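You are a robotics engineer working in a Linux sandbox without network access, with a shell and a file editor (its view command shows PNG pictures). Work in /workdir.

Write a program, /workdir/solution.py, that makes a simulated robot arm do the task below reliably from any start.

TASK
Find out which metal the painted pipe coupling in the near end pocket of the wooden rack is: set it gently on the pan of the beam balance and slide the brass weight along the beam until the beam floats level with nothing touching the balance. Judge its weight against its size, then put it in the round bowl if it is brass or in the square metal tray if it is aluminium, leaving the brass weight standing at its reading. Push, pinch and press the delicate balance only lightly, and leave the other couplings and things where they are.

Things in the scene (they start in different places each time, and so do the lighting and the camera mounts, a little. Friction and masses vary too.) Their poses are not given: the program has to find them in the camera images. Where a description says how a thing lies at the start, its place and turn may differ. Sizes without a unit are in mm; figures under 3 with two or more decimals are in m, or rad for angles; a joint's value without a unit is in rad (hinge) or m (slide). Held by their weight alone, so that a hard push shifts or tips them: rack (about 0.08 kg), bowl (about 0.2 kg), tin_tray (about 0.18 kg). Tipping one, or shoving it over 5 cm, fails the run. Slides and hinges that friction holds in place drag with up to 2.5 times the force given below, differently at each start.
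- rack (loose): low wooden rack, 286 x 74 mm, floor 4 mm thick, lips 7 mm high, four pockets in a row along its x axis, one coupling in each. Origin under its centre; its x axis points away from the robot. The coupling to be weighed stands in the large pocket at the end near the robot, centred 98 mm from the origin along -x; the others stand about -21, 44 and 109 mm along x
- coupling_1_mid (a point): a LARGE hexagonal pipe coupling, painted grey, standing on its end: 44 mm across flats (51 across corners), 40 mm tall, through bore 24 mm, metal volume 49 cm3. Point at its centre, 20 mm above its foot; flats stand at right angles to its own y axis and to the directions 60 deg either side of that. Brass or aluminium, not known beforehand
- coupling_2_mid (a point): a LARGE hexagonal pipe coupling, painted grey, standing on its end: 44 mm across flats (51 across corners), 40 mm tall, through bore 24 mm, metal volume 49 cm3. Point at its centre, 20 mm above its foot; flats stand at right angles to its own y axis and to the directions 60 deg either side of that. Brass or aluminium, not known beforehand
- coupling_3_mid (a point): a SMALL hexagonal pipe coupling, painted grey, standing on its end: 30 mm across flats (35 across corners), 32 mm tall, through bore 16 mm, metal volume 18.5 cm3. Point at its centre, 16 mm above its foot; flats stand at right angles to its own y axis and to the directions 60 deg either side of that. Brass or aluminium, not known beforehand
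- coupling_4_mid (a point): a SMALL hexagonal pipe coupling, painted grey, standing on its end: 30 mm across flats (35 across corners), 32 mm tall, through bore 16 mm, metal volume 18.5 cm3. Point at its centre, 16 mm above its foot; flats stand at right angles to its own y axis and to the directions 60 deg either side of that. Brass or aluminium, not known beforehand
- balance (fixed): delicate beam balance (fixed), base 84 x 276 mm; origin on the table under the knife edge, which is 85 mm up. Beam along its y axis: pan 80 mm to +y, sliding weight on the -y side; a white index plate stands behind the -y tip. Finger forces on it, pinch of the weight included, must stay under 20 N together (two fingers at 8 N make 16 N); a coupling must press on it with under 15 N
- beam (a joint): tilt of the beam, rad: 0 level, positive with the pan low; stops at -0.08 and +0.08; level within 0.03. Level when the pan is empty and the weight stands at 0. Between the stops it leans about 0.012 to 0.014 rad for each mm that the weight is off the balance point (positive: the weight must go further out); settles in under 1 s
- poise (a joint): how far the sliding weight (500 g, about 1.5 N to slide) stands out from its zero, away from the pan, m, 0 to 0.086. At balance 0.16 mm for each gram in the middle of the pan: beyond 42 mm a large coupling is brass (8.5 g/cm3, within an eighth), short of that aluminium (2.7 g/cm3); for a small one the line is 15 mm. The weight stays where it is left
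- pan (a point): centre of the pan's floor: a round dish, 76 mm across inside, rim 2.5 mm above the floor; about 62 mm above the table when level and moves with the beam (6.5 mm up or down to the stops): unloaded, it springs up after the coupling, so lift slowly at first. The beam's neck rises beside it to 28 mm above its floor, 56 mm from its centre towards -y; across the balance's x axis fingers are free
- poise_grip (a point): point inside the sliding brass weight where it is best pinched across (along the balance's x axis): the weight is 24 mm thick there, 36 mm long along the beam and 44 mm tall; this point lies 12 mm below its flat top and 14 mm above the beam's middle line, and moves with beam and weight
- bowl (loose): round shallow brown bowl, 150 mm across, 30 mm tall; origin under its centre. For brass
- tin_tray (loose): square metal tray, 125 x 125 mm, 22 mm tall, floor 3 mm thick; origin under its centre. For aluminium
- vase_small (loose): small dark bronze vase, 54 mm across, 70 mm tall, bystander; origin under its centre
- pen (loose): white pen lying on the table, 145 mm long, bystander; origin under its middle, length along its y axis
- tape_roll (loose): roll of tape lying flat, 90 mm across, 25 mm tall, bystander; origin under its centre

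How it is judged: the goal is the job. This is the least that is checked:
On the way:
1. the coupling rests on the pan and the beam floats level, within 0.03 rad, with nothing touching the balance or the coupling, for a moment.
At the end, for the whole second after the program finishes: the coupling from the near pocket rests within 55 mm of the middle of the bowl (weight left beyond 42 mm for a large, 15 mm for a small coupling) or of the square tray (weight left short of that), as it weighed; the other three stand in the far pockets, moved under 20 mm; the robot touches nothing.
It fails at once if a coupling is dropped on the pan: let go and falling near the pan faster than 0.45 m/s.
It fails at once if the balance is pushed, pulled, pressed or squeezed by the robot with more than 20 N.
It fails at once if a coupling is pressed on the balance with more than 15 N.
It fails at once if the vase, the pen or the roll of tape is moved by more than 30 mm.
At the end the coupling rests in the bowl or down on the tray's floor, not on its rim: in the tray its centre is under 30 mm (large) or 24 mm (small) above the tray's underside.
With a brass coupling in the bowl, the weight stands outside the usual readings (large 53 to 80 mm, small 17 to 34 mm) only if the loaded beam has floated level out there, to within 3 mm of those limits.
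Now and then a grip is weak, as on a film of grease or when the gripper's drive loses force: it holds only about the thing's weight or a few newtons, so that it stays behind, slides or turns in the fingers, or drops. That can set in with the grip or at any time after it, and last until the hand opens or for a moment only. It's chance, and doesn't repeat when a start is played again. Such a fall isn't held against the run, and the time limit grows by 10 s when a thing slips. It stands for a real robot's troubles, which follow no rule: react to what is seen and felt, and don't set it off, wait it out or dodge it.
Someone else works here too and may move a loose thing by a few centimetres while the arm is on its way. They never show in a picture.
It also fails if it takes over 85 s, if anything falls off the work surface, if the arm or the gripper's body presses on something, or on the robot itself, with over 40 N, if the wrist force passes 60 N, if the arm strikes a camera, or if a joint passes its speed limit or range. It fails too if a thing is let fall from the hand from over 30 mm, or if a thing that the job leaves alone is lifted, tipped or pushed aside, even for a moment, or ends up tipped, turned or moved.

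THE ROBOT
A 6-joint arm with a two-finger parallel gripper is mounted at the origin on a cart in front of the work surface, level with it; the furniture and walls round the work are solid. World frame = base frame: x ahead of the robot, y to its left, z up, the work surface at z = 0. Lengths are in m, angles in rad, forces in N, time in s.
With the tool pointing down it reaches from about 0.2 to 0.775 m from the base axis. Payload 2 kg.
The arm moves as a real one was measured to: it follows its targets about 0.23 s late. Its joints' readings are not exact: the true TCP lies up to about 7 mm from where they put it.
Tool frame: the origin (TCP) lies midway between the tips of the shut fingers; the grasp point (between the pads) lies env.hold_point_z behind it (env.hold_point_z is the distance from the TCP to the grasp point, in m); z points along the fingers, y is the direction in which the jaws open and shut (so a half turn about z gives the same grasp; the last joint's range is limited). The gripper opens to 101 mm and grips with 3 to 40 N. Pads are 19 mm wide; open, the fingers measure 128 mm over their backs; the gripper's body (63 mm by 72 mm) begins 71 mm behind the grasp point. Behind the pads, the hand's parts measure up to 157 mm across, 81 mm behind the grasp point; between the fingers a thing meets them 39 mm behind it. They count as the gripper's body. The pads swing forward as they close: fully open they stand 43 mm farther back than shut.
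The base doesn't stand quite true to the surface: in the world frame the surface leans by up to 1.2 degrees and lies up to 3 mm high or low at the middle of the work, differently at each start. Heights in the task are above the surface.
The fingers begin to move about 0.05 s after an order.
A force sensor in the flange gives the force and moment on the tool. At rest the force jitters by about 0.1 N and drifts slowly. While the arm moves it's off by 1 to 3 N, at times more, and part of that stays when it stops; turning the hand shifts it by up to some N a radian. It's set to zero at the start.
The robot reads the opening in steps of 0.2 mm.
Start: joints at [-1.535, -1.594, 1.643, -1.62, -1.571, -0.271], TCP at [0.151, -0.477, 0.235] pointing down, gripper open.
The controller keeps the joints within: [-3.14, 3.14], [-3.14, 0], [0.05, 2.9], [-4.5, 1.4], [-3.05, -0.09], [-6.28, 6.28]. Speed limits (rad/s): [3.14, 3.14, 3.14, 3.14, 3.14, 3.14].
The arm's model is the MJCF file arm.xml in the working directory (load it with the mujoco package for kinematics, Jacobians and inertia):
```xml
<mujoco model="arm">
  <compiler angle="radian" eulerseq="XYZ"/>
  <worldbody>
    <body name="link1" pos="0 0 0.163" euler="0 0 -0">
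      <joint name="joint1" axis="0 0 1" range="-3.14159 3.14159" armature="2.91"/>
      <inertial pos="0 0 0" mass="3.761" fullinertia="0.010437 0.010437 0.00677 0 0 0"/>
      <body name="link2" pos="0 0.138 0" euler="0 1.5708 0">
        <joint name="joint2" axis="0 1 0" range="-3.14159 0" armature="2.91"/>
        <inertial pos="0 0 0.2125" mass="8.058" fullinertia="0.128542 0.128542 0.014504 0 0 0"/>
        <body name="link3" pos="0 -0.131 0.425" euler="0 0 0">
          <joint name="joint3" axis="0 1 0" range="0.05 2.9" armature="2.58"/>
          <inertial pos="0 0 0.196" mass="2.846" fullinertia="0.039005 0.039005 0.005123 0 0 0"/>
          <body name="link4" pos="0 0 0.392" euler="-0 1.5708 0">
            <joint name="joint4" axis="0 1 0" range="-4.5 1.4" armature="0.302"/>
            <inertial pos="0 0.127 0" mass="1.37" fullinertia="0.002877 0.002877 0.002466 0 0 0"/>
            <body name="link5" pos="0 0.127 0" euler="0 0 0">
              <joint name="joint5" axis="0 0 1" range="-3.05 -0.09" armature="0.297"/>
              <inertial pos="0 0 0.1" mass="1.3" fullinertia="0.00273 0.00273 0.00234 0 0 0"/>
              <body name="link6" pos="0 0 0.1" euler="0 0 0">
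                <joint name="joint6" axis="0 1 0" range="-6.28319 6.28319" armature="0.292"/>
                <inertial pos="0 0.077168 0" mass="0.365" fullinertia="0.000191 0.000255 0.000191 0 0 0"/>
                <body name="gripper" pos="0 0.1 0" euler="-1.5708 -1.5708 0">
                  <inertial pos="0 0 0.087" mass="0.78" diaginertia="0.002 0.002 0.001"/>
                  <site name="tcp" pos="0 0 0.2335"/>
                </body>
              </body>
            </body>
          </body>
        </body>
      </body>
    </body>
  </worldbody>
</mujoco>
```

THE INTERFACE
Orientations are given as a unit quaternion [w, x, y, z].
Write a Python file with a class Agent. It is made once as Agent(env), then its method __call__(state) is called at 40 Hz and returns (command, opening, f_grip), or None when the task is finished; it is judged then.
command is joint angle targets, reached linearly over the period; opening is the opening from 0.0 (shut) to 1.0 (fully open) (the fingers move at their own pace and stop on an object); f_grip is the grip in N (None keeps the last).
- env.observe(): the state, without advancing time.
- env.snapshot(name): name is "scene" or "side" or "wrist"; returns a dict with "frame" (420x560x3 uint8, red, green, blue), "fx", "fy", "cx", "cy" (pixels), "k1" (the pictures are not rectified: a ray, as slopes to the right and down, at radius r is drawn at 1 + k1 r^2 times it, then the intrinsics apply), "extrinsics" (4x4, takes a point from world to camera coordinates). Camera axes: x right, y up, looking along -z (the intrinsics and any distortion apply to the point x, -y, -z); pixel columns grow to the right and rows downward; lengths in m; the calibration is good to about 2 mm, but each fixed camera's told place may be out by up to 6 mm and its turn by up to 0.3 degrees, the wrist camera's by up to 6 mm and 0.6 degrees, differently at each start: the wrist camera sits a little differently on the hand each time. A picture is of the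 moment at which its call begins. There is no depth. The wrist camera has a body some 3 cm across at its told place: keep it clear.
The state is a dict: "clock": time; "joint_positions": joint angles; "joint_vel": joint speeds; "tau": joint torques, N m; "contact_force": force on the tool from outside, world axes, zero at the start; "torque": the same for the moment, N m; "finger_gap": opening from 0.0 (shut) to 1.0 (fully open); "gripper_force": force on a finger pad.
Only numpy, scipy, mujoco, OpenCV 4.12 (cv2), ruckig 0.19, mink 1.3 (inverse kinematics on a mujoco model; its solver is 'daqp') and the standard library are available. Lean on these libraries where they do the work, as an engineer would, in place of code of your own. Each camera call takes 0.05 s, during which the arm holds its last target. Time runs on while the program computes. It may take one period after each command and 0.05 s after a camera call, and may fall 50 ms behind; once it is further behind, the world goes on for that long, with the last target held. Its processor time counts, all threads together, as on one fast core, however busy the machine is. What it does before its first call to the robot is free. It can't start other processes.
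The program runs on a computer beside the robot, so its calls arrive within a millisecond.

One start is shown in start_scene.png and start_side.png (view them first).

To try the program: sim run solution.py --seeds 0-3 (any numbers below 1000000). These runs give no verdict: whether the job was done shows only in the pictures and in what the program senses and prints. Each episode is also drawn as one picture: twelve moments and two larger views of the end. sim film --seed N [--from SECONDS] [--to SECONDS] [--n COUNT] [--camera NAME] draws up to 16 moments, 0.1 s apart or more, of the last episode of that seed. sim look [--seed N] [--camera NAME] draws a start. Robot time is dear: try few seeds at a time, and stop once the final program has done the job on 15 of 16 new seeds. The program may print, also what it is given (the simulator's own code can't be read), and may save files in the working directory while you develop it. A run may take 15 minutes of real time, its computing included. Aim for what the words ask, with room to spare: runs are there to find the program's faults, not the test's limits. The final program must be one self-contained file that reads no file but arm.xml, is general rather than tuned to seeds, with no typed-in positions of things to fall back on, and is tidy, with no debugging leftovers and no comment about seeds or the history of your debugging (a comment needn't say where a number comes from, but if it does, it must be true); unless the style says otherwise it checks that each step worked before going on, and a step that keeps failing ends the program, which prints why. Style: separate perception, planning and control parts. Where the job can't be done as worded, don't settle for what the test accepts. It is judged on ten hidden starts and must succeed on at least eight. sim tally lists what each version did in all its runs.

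View /workdir/start_scene.png

View /workdir/start_side.png

```bash
cd /workdir; ls -la; sim --help; sim run --help; sim look --help; sim film --help; nproc; python -V
```

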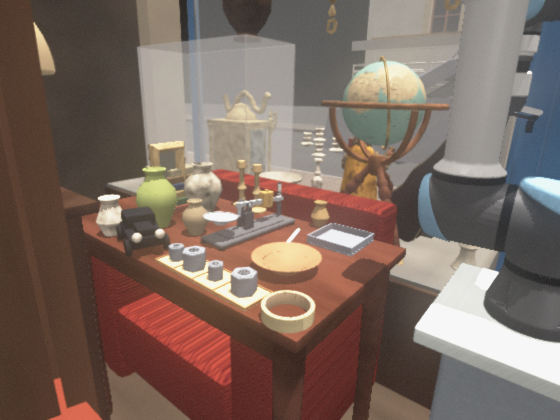

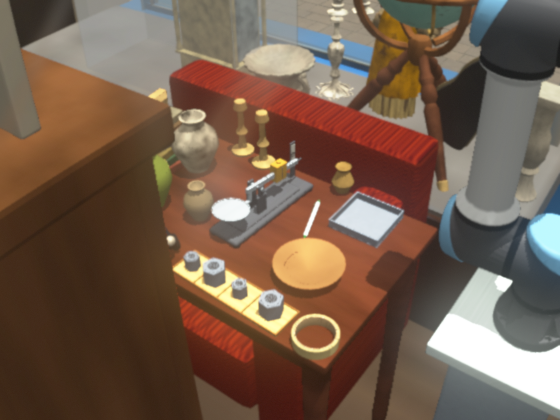

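```text
total 644
drwxr-xr-x  3 agent agent   4096 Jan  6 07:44 .
drwxr-xr-x 23 root  root    4096 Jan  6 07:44 ..
-rw-r--r--  1 agent agent   1909 Jan  1  1970 arm.xml
drwxr-xr-x  2 agent agent   4096 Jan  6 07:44 pics
-rw-r--r--  1 agent agent 350934 Jan  1  1970 start_scene.png
-rw-r--r--  1 agent agent 286825 Jan  1  1970 start_side.png
usage: sim [-h] {run,look,film,tally} ...

positional arguments:
  {run,look,film,tally}

options:
  -h, --help            show this help message and exit
usage: sim run [-h] [--seeds SEEDS] [--film] program

positional arguments:
  program

options:
  -h, --help     show this help message and exit
  --seeds SEEDS
  --film
usage: sim look [-h] [--seed SEED] [--camera CAMERA]

options:
  -h, --help       show this help message and exit
  --seed SEED
  --camera CAMERA
usage: sim film [-h] [--seed SEED] [--from START] [--to STOP] [--n N]
                [--camera CAMERA]

options:
  -h, --help       show this help message and exit
  --seed SEED
  --from START
  --to STOP
  --n N
  --camera CAMERA
4
Python 3.13.15
```

```bash
cd /workdir; for s in 0 1 2 3; do sim look --seed $s; done; sim look --seed 0 --camera wrist; ls -la pics . ; sim tally
```

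```text
picture: /workdir/pics/look_1.png
picture: /workdir/pics/look_2.png
picture: /workdir/pics/look_3.png
picture: /workdir/pics/look_4.png
picture: /workdir/pics/look_5.png
.:
total 644
drwxr-xr-x  3 agent agent   4096 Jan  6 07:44 .
drwxr-xr-x 23 root  root    4096 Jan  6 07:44 ..
-rw-r--r--  1 agent agent   1909 Jan  1  1970 arm.xml
drwxr-xr-x  2 agent agent   4096 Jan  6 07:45 pics
-rw-r--r--  1 agent agent 350934 Jan  1  1970 start_scene.png
-rw-r--r--  1 agent agent 286825 Jan  1  1970 start_side.png

pics:
total 1620
drwxr-xr-x 2 agent agent   4096 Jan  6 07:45 .
drwxr-xr-x 3 agent agent   4096 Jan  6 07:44 ..
-rw-r--r-- 1 agent agent 346900 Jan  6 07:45 look_1.png
-rw-r--r-- 1 agent agent 350886 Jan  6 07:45 look_2.png
-rw-r--r-- 1 agent agent 363695 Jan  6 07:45 look_3.png
-rw-r--r-- 1 agent agent 353997 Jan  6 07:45 look_4.png
-rw-r--r-- 1 agent agent 229147 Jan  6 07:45 look_5.png
no runs yet
```

```bash
cd /workdir; for s in 4 5 6 7 8 9 10 11; do sim look --seed $s --camera side; done; python -c "
import cv2,numpy as np
I=[cv2.imread(f'pics/look_{i}.png') for i in range(1,14)]
print([i.shape for i in I])
cv2.imwrite('a.png',np.vstack([np.hstack(I[0:3]),np.hstack([I[3],I[4],I[4]*0])]))
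cv2.imwrite('b.png',np.vstack([np.hstack(I[5:8]),np.hstack(I[8:11]),np.hstack([I[11],I[12],I[12]*0])]))
"
```

View /workdir/a.png

View /workdir/b.png

```text
picture: /workdir/pics/look_6.png
picture: /workdir/pics/look_7.png
picture: /workdir/pics/look_8.png
picture: /workdir/pics/look_9.png
picture: /workdir/pics/look_10.png
picture: /workdir/pics/look_11.png
picture: /workdir/pics/look_12.png
picture: /workdir/pics/look_13.png
[(420, 560, 3), (420, 560, 3), (420, 560, 3), (420, 560, 3), (420, 560, 3), (420, 560, 3), (420, 560, 3), (420, 560, 3), (420, 560, 3), (420, 560, 3), (420, 560, 3), (420, 560, 3), (420, 560, 3)]
```

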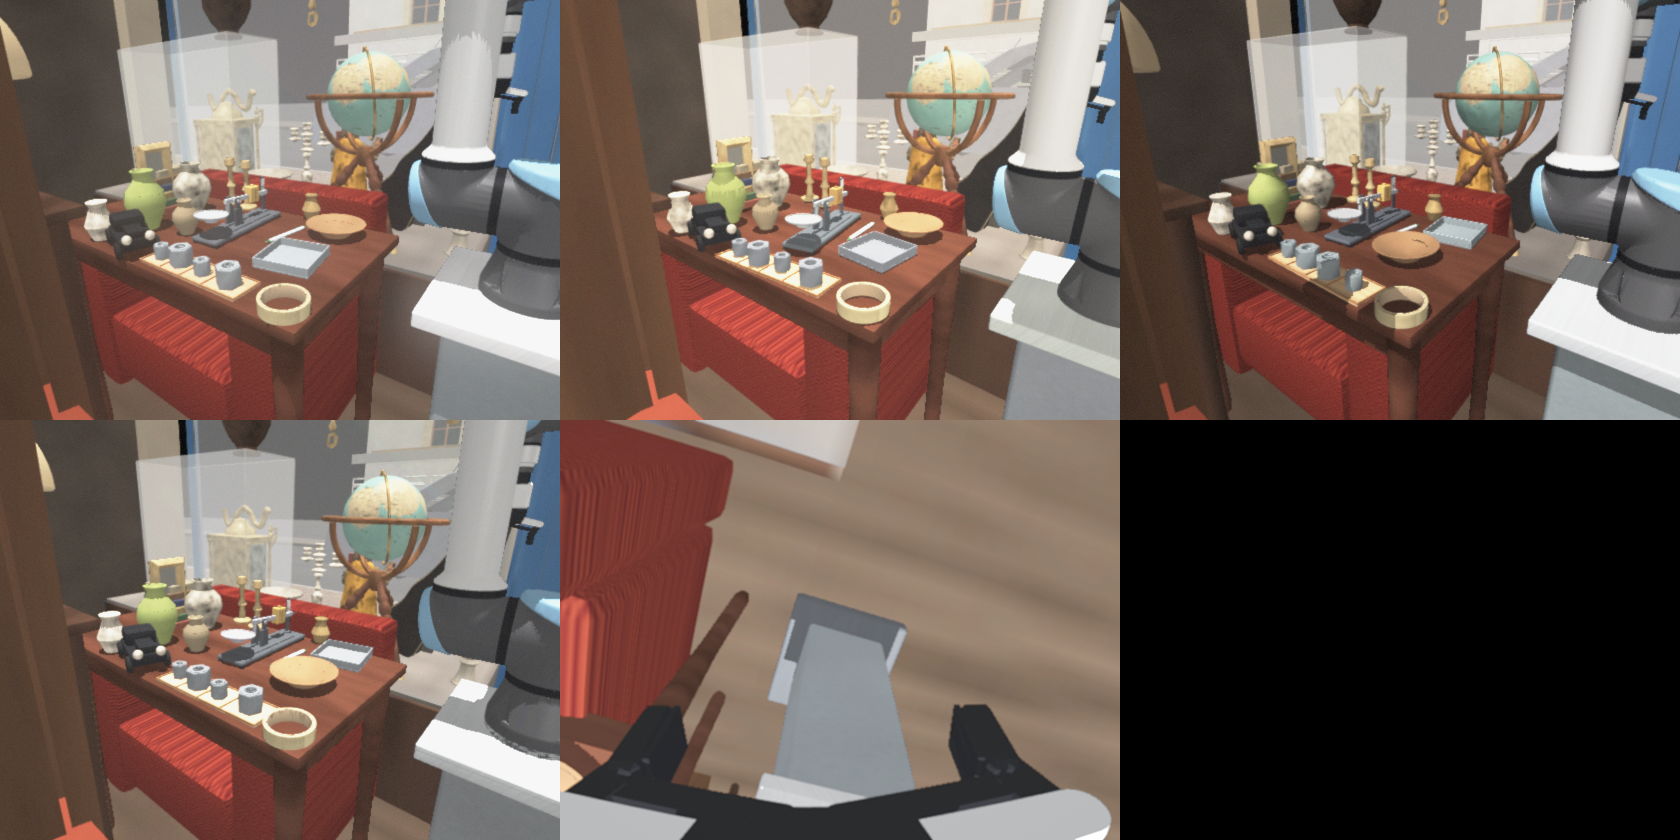

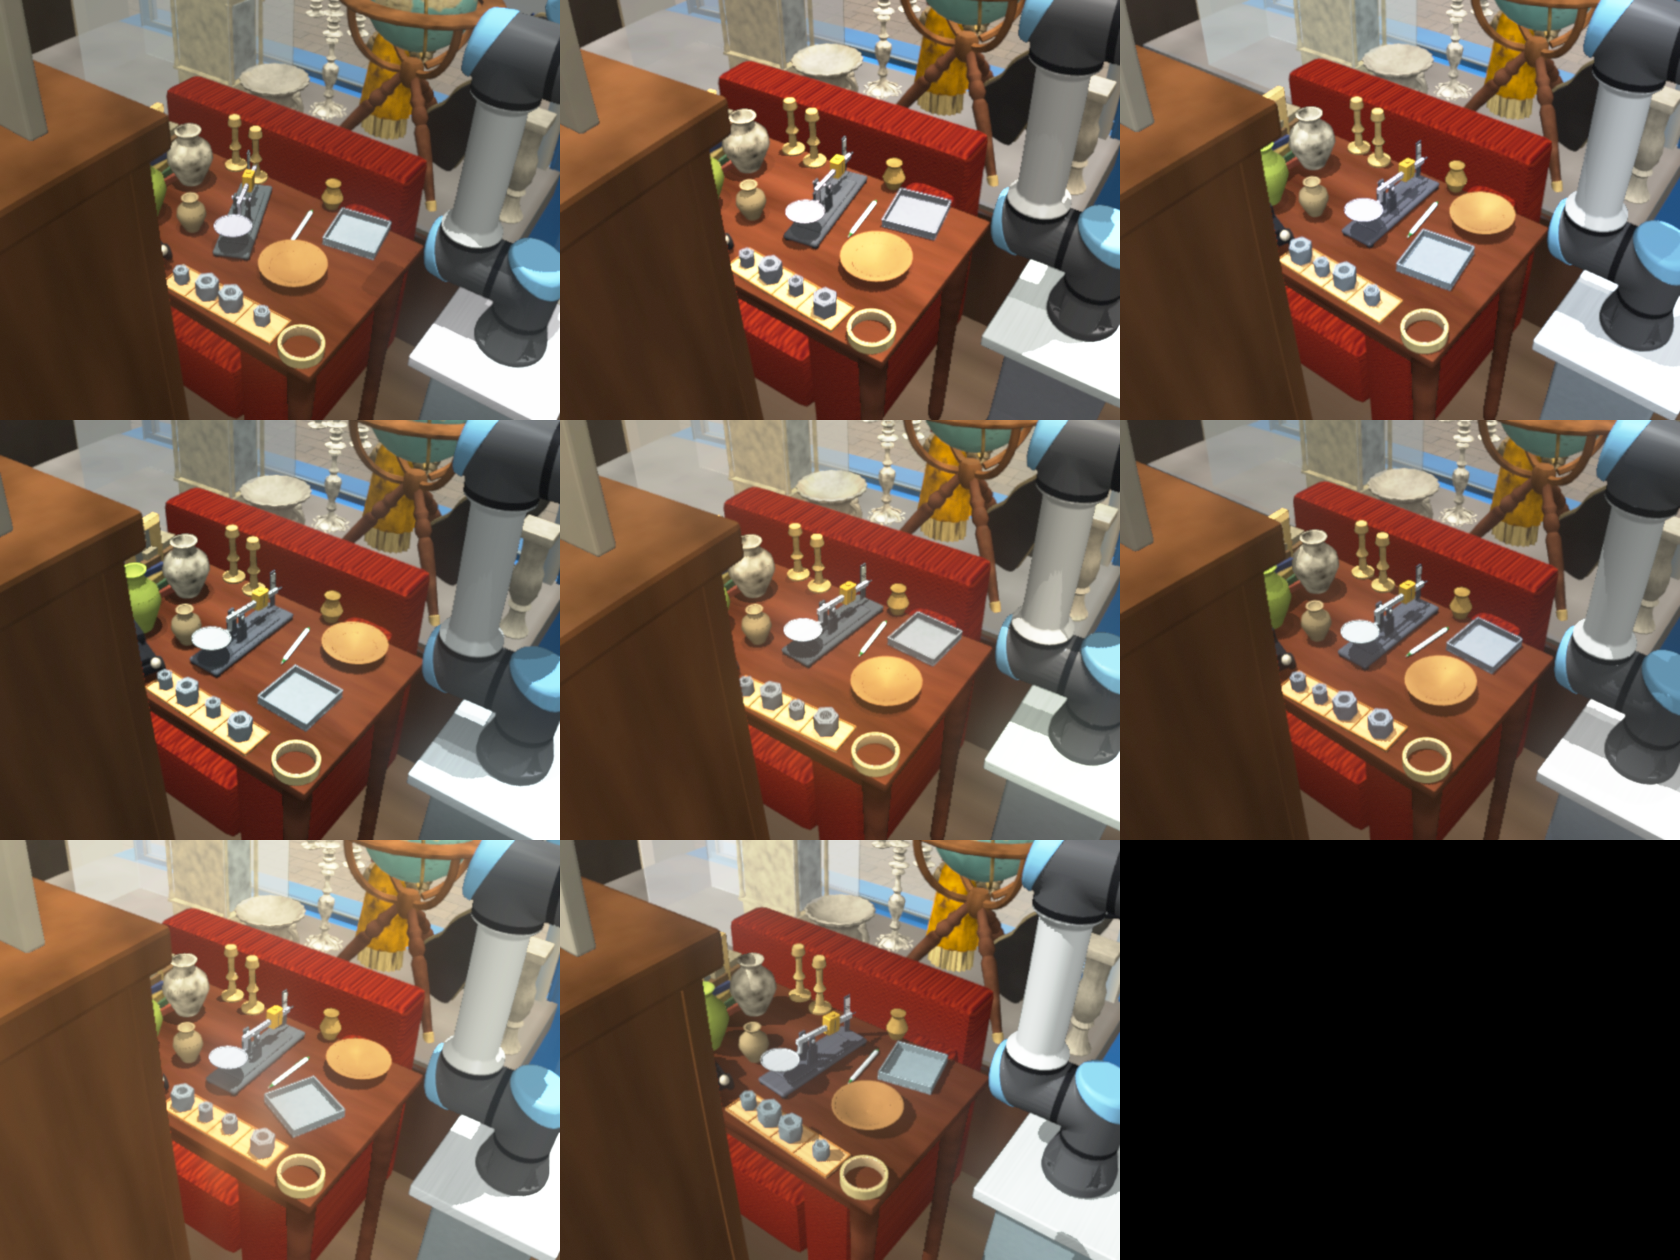

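```bash
cd /workdir; mkdir -p dev data; cat > dev/dump.py <<'E'
import numpy as np, pickle
class Agent:
    def __init__(s, env):
        s.env=env
        print([a for a in dir(env) if not a.startswith('_')], env.hold_point_z)
    def __call__(s, st):
        print(st)
        d={n:s.env.snapshot(n) for n in ('scene','side','wrist')}
        for n in d:
            print(n,{k:v for k,v in d[n].items() if k!='frame'}); print(np.linalg.inv(d[n]['extrinsics']).round(4))
        pickle.dump((st,d),open('data/dump0.pkl','wb'))
        return None
E
sim run dev/dump.py --seeds 0
```

```text
seed 0: ran (1.45 s)
  peaks (forces smoothed over 0.04 s; joint_speed as a share of its limit): {'wrist_N': 0.02, 'joint_speed': 0.0}
  printed:
    ['Unreachable', 'hold_point_z', 'observe', 'snapshot'] 0.015
    {'clock': 0.0, 'joint_positions': array([-1.535304, -1.5939  ,  1.643412, -1.6203  , -1.5708  , -0.27132 ]), 'joint_vel': array([ 0.00041812, -0.00038283, -0.00048751, -0.00084623, -0.00065596,
            0.000123  ]), 'tau': array([-1.58927970e-01, -2.10466428e+01, -2.25206170e+01, -2.41909760e+00,
            4.55765236e-03,  5.84921340e-03]), 'contact_force': array([0., 0., 0.]), 'torque': array([-3.00795041e-05, -4.23228232e-04,  2.56015159e-04]), 'gripper_force': 0.0, 'finger_gap': 0.9995039682539683}
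    scene {'fx': 360.13757205078514, 'fy': 360.13757205078514, 'cx': 280.85539700219306, 'cy': 210.7343572633223, 'k1': -0.014219664533762211, 'extrinsics': array([[-0.80970775, -0.58601553, -0.03097037,  0.42259149],
           [ 0.16613872, -0.27953359,  0.94565263, -0.14750276],
           [-0.56282439,  0.76055688,  0.32370039, -0.62548305],
           [ 0.        ,  0.        ,  0.        ,  1.        ]])}
    [[-0.8097  0.1661 -0.5628  0.0146]
     [-0.586  -0.2795  0.7606  0.6821]
     [-0.031   0.9457  0.3237  0.355 ]
     [ 0.      0.      0.      1.    ]]
    side {'fx': 621.6743241858078, 'fy': 621.6743241858078, 'cx': 290.36894015484137, 'cy': 214.29001493947536, 'k1': -0.20471088120497108, 'extrinsics': array([[-0.82404588, -0.56623766, -0.01798037,  0.43931838],
           [ 0.34276759, -0.52359713,  0.77997207, -0.21183924],
           [-0.45106403,  0.63656968,  0.62555598, -1.19168604],
           [ 0.        ,  0.        ,  0.        ,  1.        ]])}
    [[-0.824   0.3428 -0.4511 -0.1029]
     [-0.5662 -0.5236  0.6366  0.8964]
     [-0.018   0.78    0.6256  0.9186]
     [ 0.      0.      0.      1.    ]]
    wrist {'fx': 413.7981975608119, 'fy': 413.7981975608119, 'cx': 278.13918371349246, 'cy': 212.54862092731037, 'k1': -0.08515496672159725, 'extrinsics': array([[-9.53052808e-01, -3.02803999e-01,  2.89287619e-04,
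            -9.84511345e-03],
           [ 2.77518446e-01, -8.73849823e-01, -3.99211723e-01,
            -3.77837244e-01],
           [ 1.21135700e-01, -3.80389571e-01,  9.16858722e-01,
            -6.10950049e-01],
           [ 0.00000000e+00,  0.00000000e+00,  0.00000000e+00,
             1.00000000e+00]])}
    [[-9.531e-01  2.775e-01  1.211e-01  1.695e-01]
     [-3.028e-01 -8.738e-01 -3.804e-01 -5.656e-01]
     [ 3.000e-04 -3.992e-01  9.169e-01  4.093e-01]
     [ 0.000e+00  0.000e+00  0.000e+00  1.000e+00]]
1 run
```

```bash
cd /workdir; cat > dev/util.py <<'E'
import numpy as np, cv2, pickle, mujoco
def proj(s,P):
    P=np.asarray(P,float); E=s['extrinsics']; c=P@E[:3,:3].T+E[:3,3]
    x=c[...,0]/-c[...,2]; y=c[...,1]/c[...,2]; f=1+s['k1']*(x*x+y*y)
    return np.stack([s['fx']*x*f+s['cx'],s['fy']*y*f+s['cy']],-1)
def ortho(s,z=0,x0=.2,x1=1.0,y0=-.4,y1=.4,res=.001):
    X,Y=np.meshgrid(np.arange(x1,x0,-res),np.arange(y1,y0,-res),indexing='ij')
    uv=proj(s,np.stack([X,Y,X*0+z],-1)).astype('f4')
    return cv2.remap(s['frame'],uv[...,0],uv[...,1],cv2.INTER_CUBIC)[...,::-1].copy()
def back(s,uv,z):
    uv=np.asarray(uv,float); d=(uv-[s['cx'],s['cy']])/s['fx']; p=d.copy()
    for _ in range(10): p=d/(1+s['k1']*(p*p).sum(-1,keepdims=True))
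    T=np.linalg.inv(s['extrinsics']); r=np.stack([p[...,0],-p[...,1],-np.ones(p.shape[:-1])],-1)@T[:3,:3].T
    return T[:3,3]+r*((z-T[2,3])/r[...,2:3])
E
cd dev; python -c "
from util import *
st,d=pickle.load(open('../data/dump0.pkl','rb'))
m=mujoco.MjModel.from_xml_path('../arm.xml');D=mujoco.MjData(m);D.qpos[:]=st['joint_positions'];mujoco.mj_kinematics(m,D)
T=np.eye(4);T[:3,:3]=D.site_xmat[0].reshape(3,3);T[:3,3]=D.site_xpos[0];print(T.round(3))
print((np.linalg.inv(T)@np.linalg.inv(d['wrist']['extrinsics'])).round(4))
o=[ortho(d[n]) for n in ('scene','side')]
for I in o:
  for k in range(0,800,100):
    cv2.line(I,(k,0),(k,800),(255,255,255));cv2.line(I,(0,k),(800,k),(255,255,255))
    cv2.putText(I,'%.1f'%(1-k/1000),(0,k+12),0,.4,(0,255,255));cv2.putText(I,'%.1f'%(.4-k/1000),(k,790),0,.4,(0,255,255))
cv2.imwrite('../a.png',np.hstack(o))
"
```

View /workdir/a.png

```text
[[ 0.302 -0.953 -0.     0.151]
 [-0.953 -0.302  0.    -0.477]
 [-0.     0.    -1.     0.235]
 [ 0.     0.     0.     1.   ]]
[[ 8.000e-04  9.169e-01  3.992e-01  9.030e-02]
 [ 1.000e+00 -6.000e-04 -6.000e-04  9.200e-03]
 [-3.000e-04  3.992e-01 -9.169e-01 -1.743e-01]
 [ 0.000e+00  0.000e+00  0.000e+00  1.000e+00]]
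```

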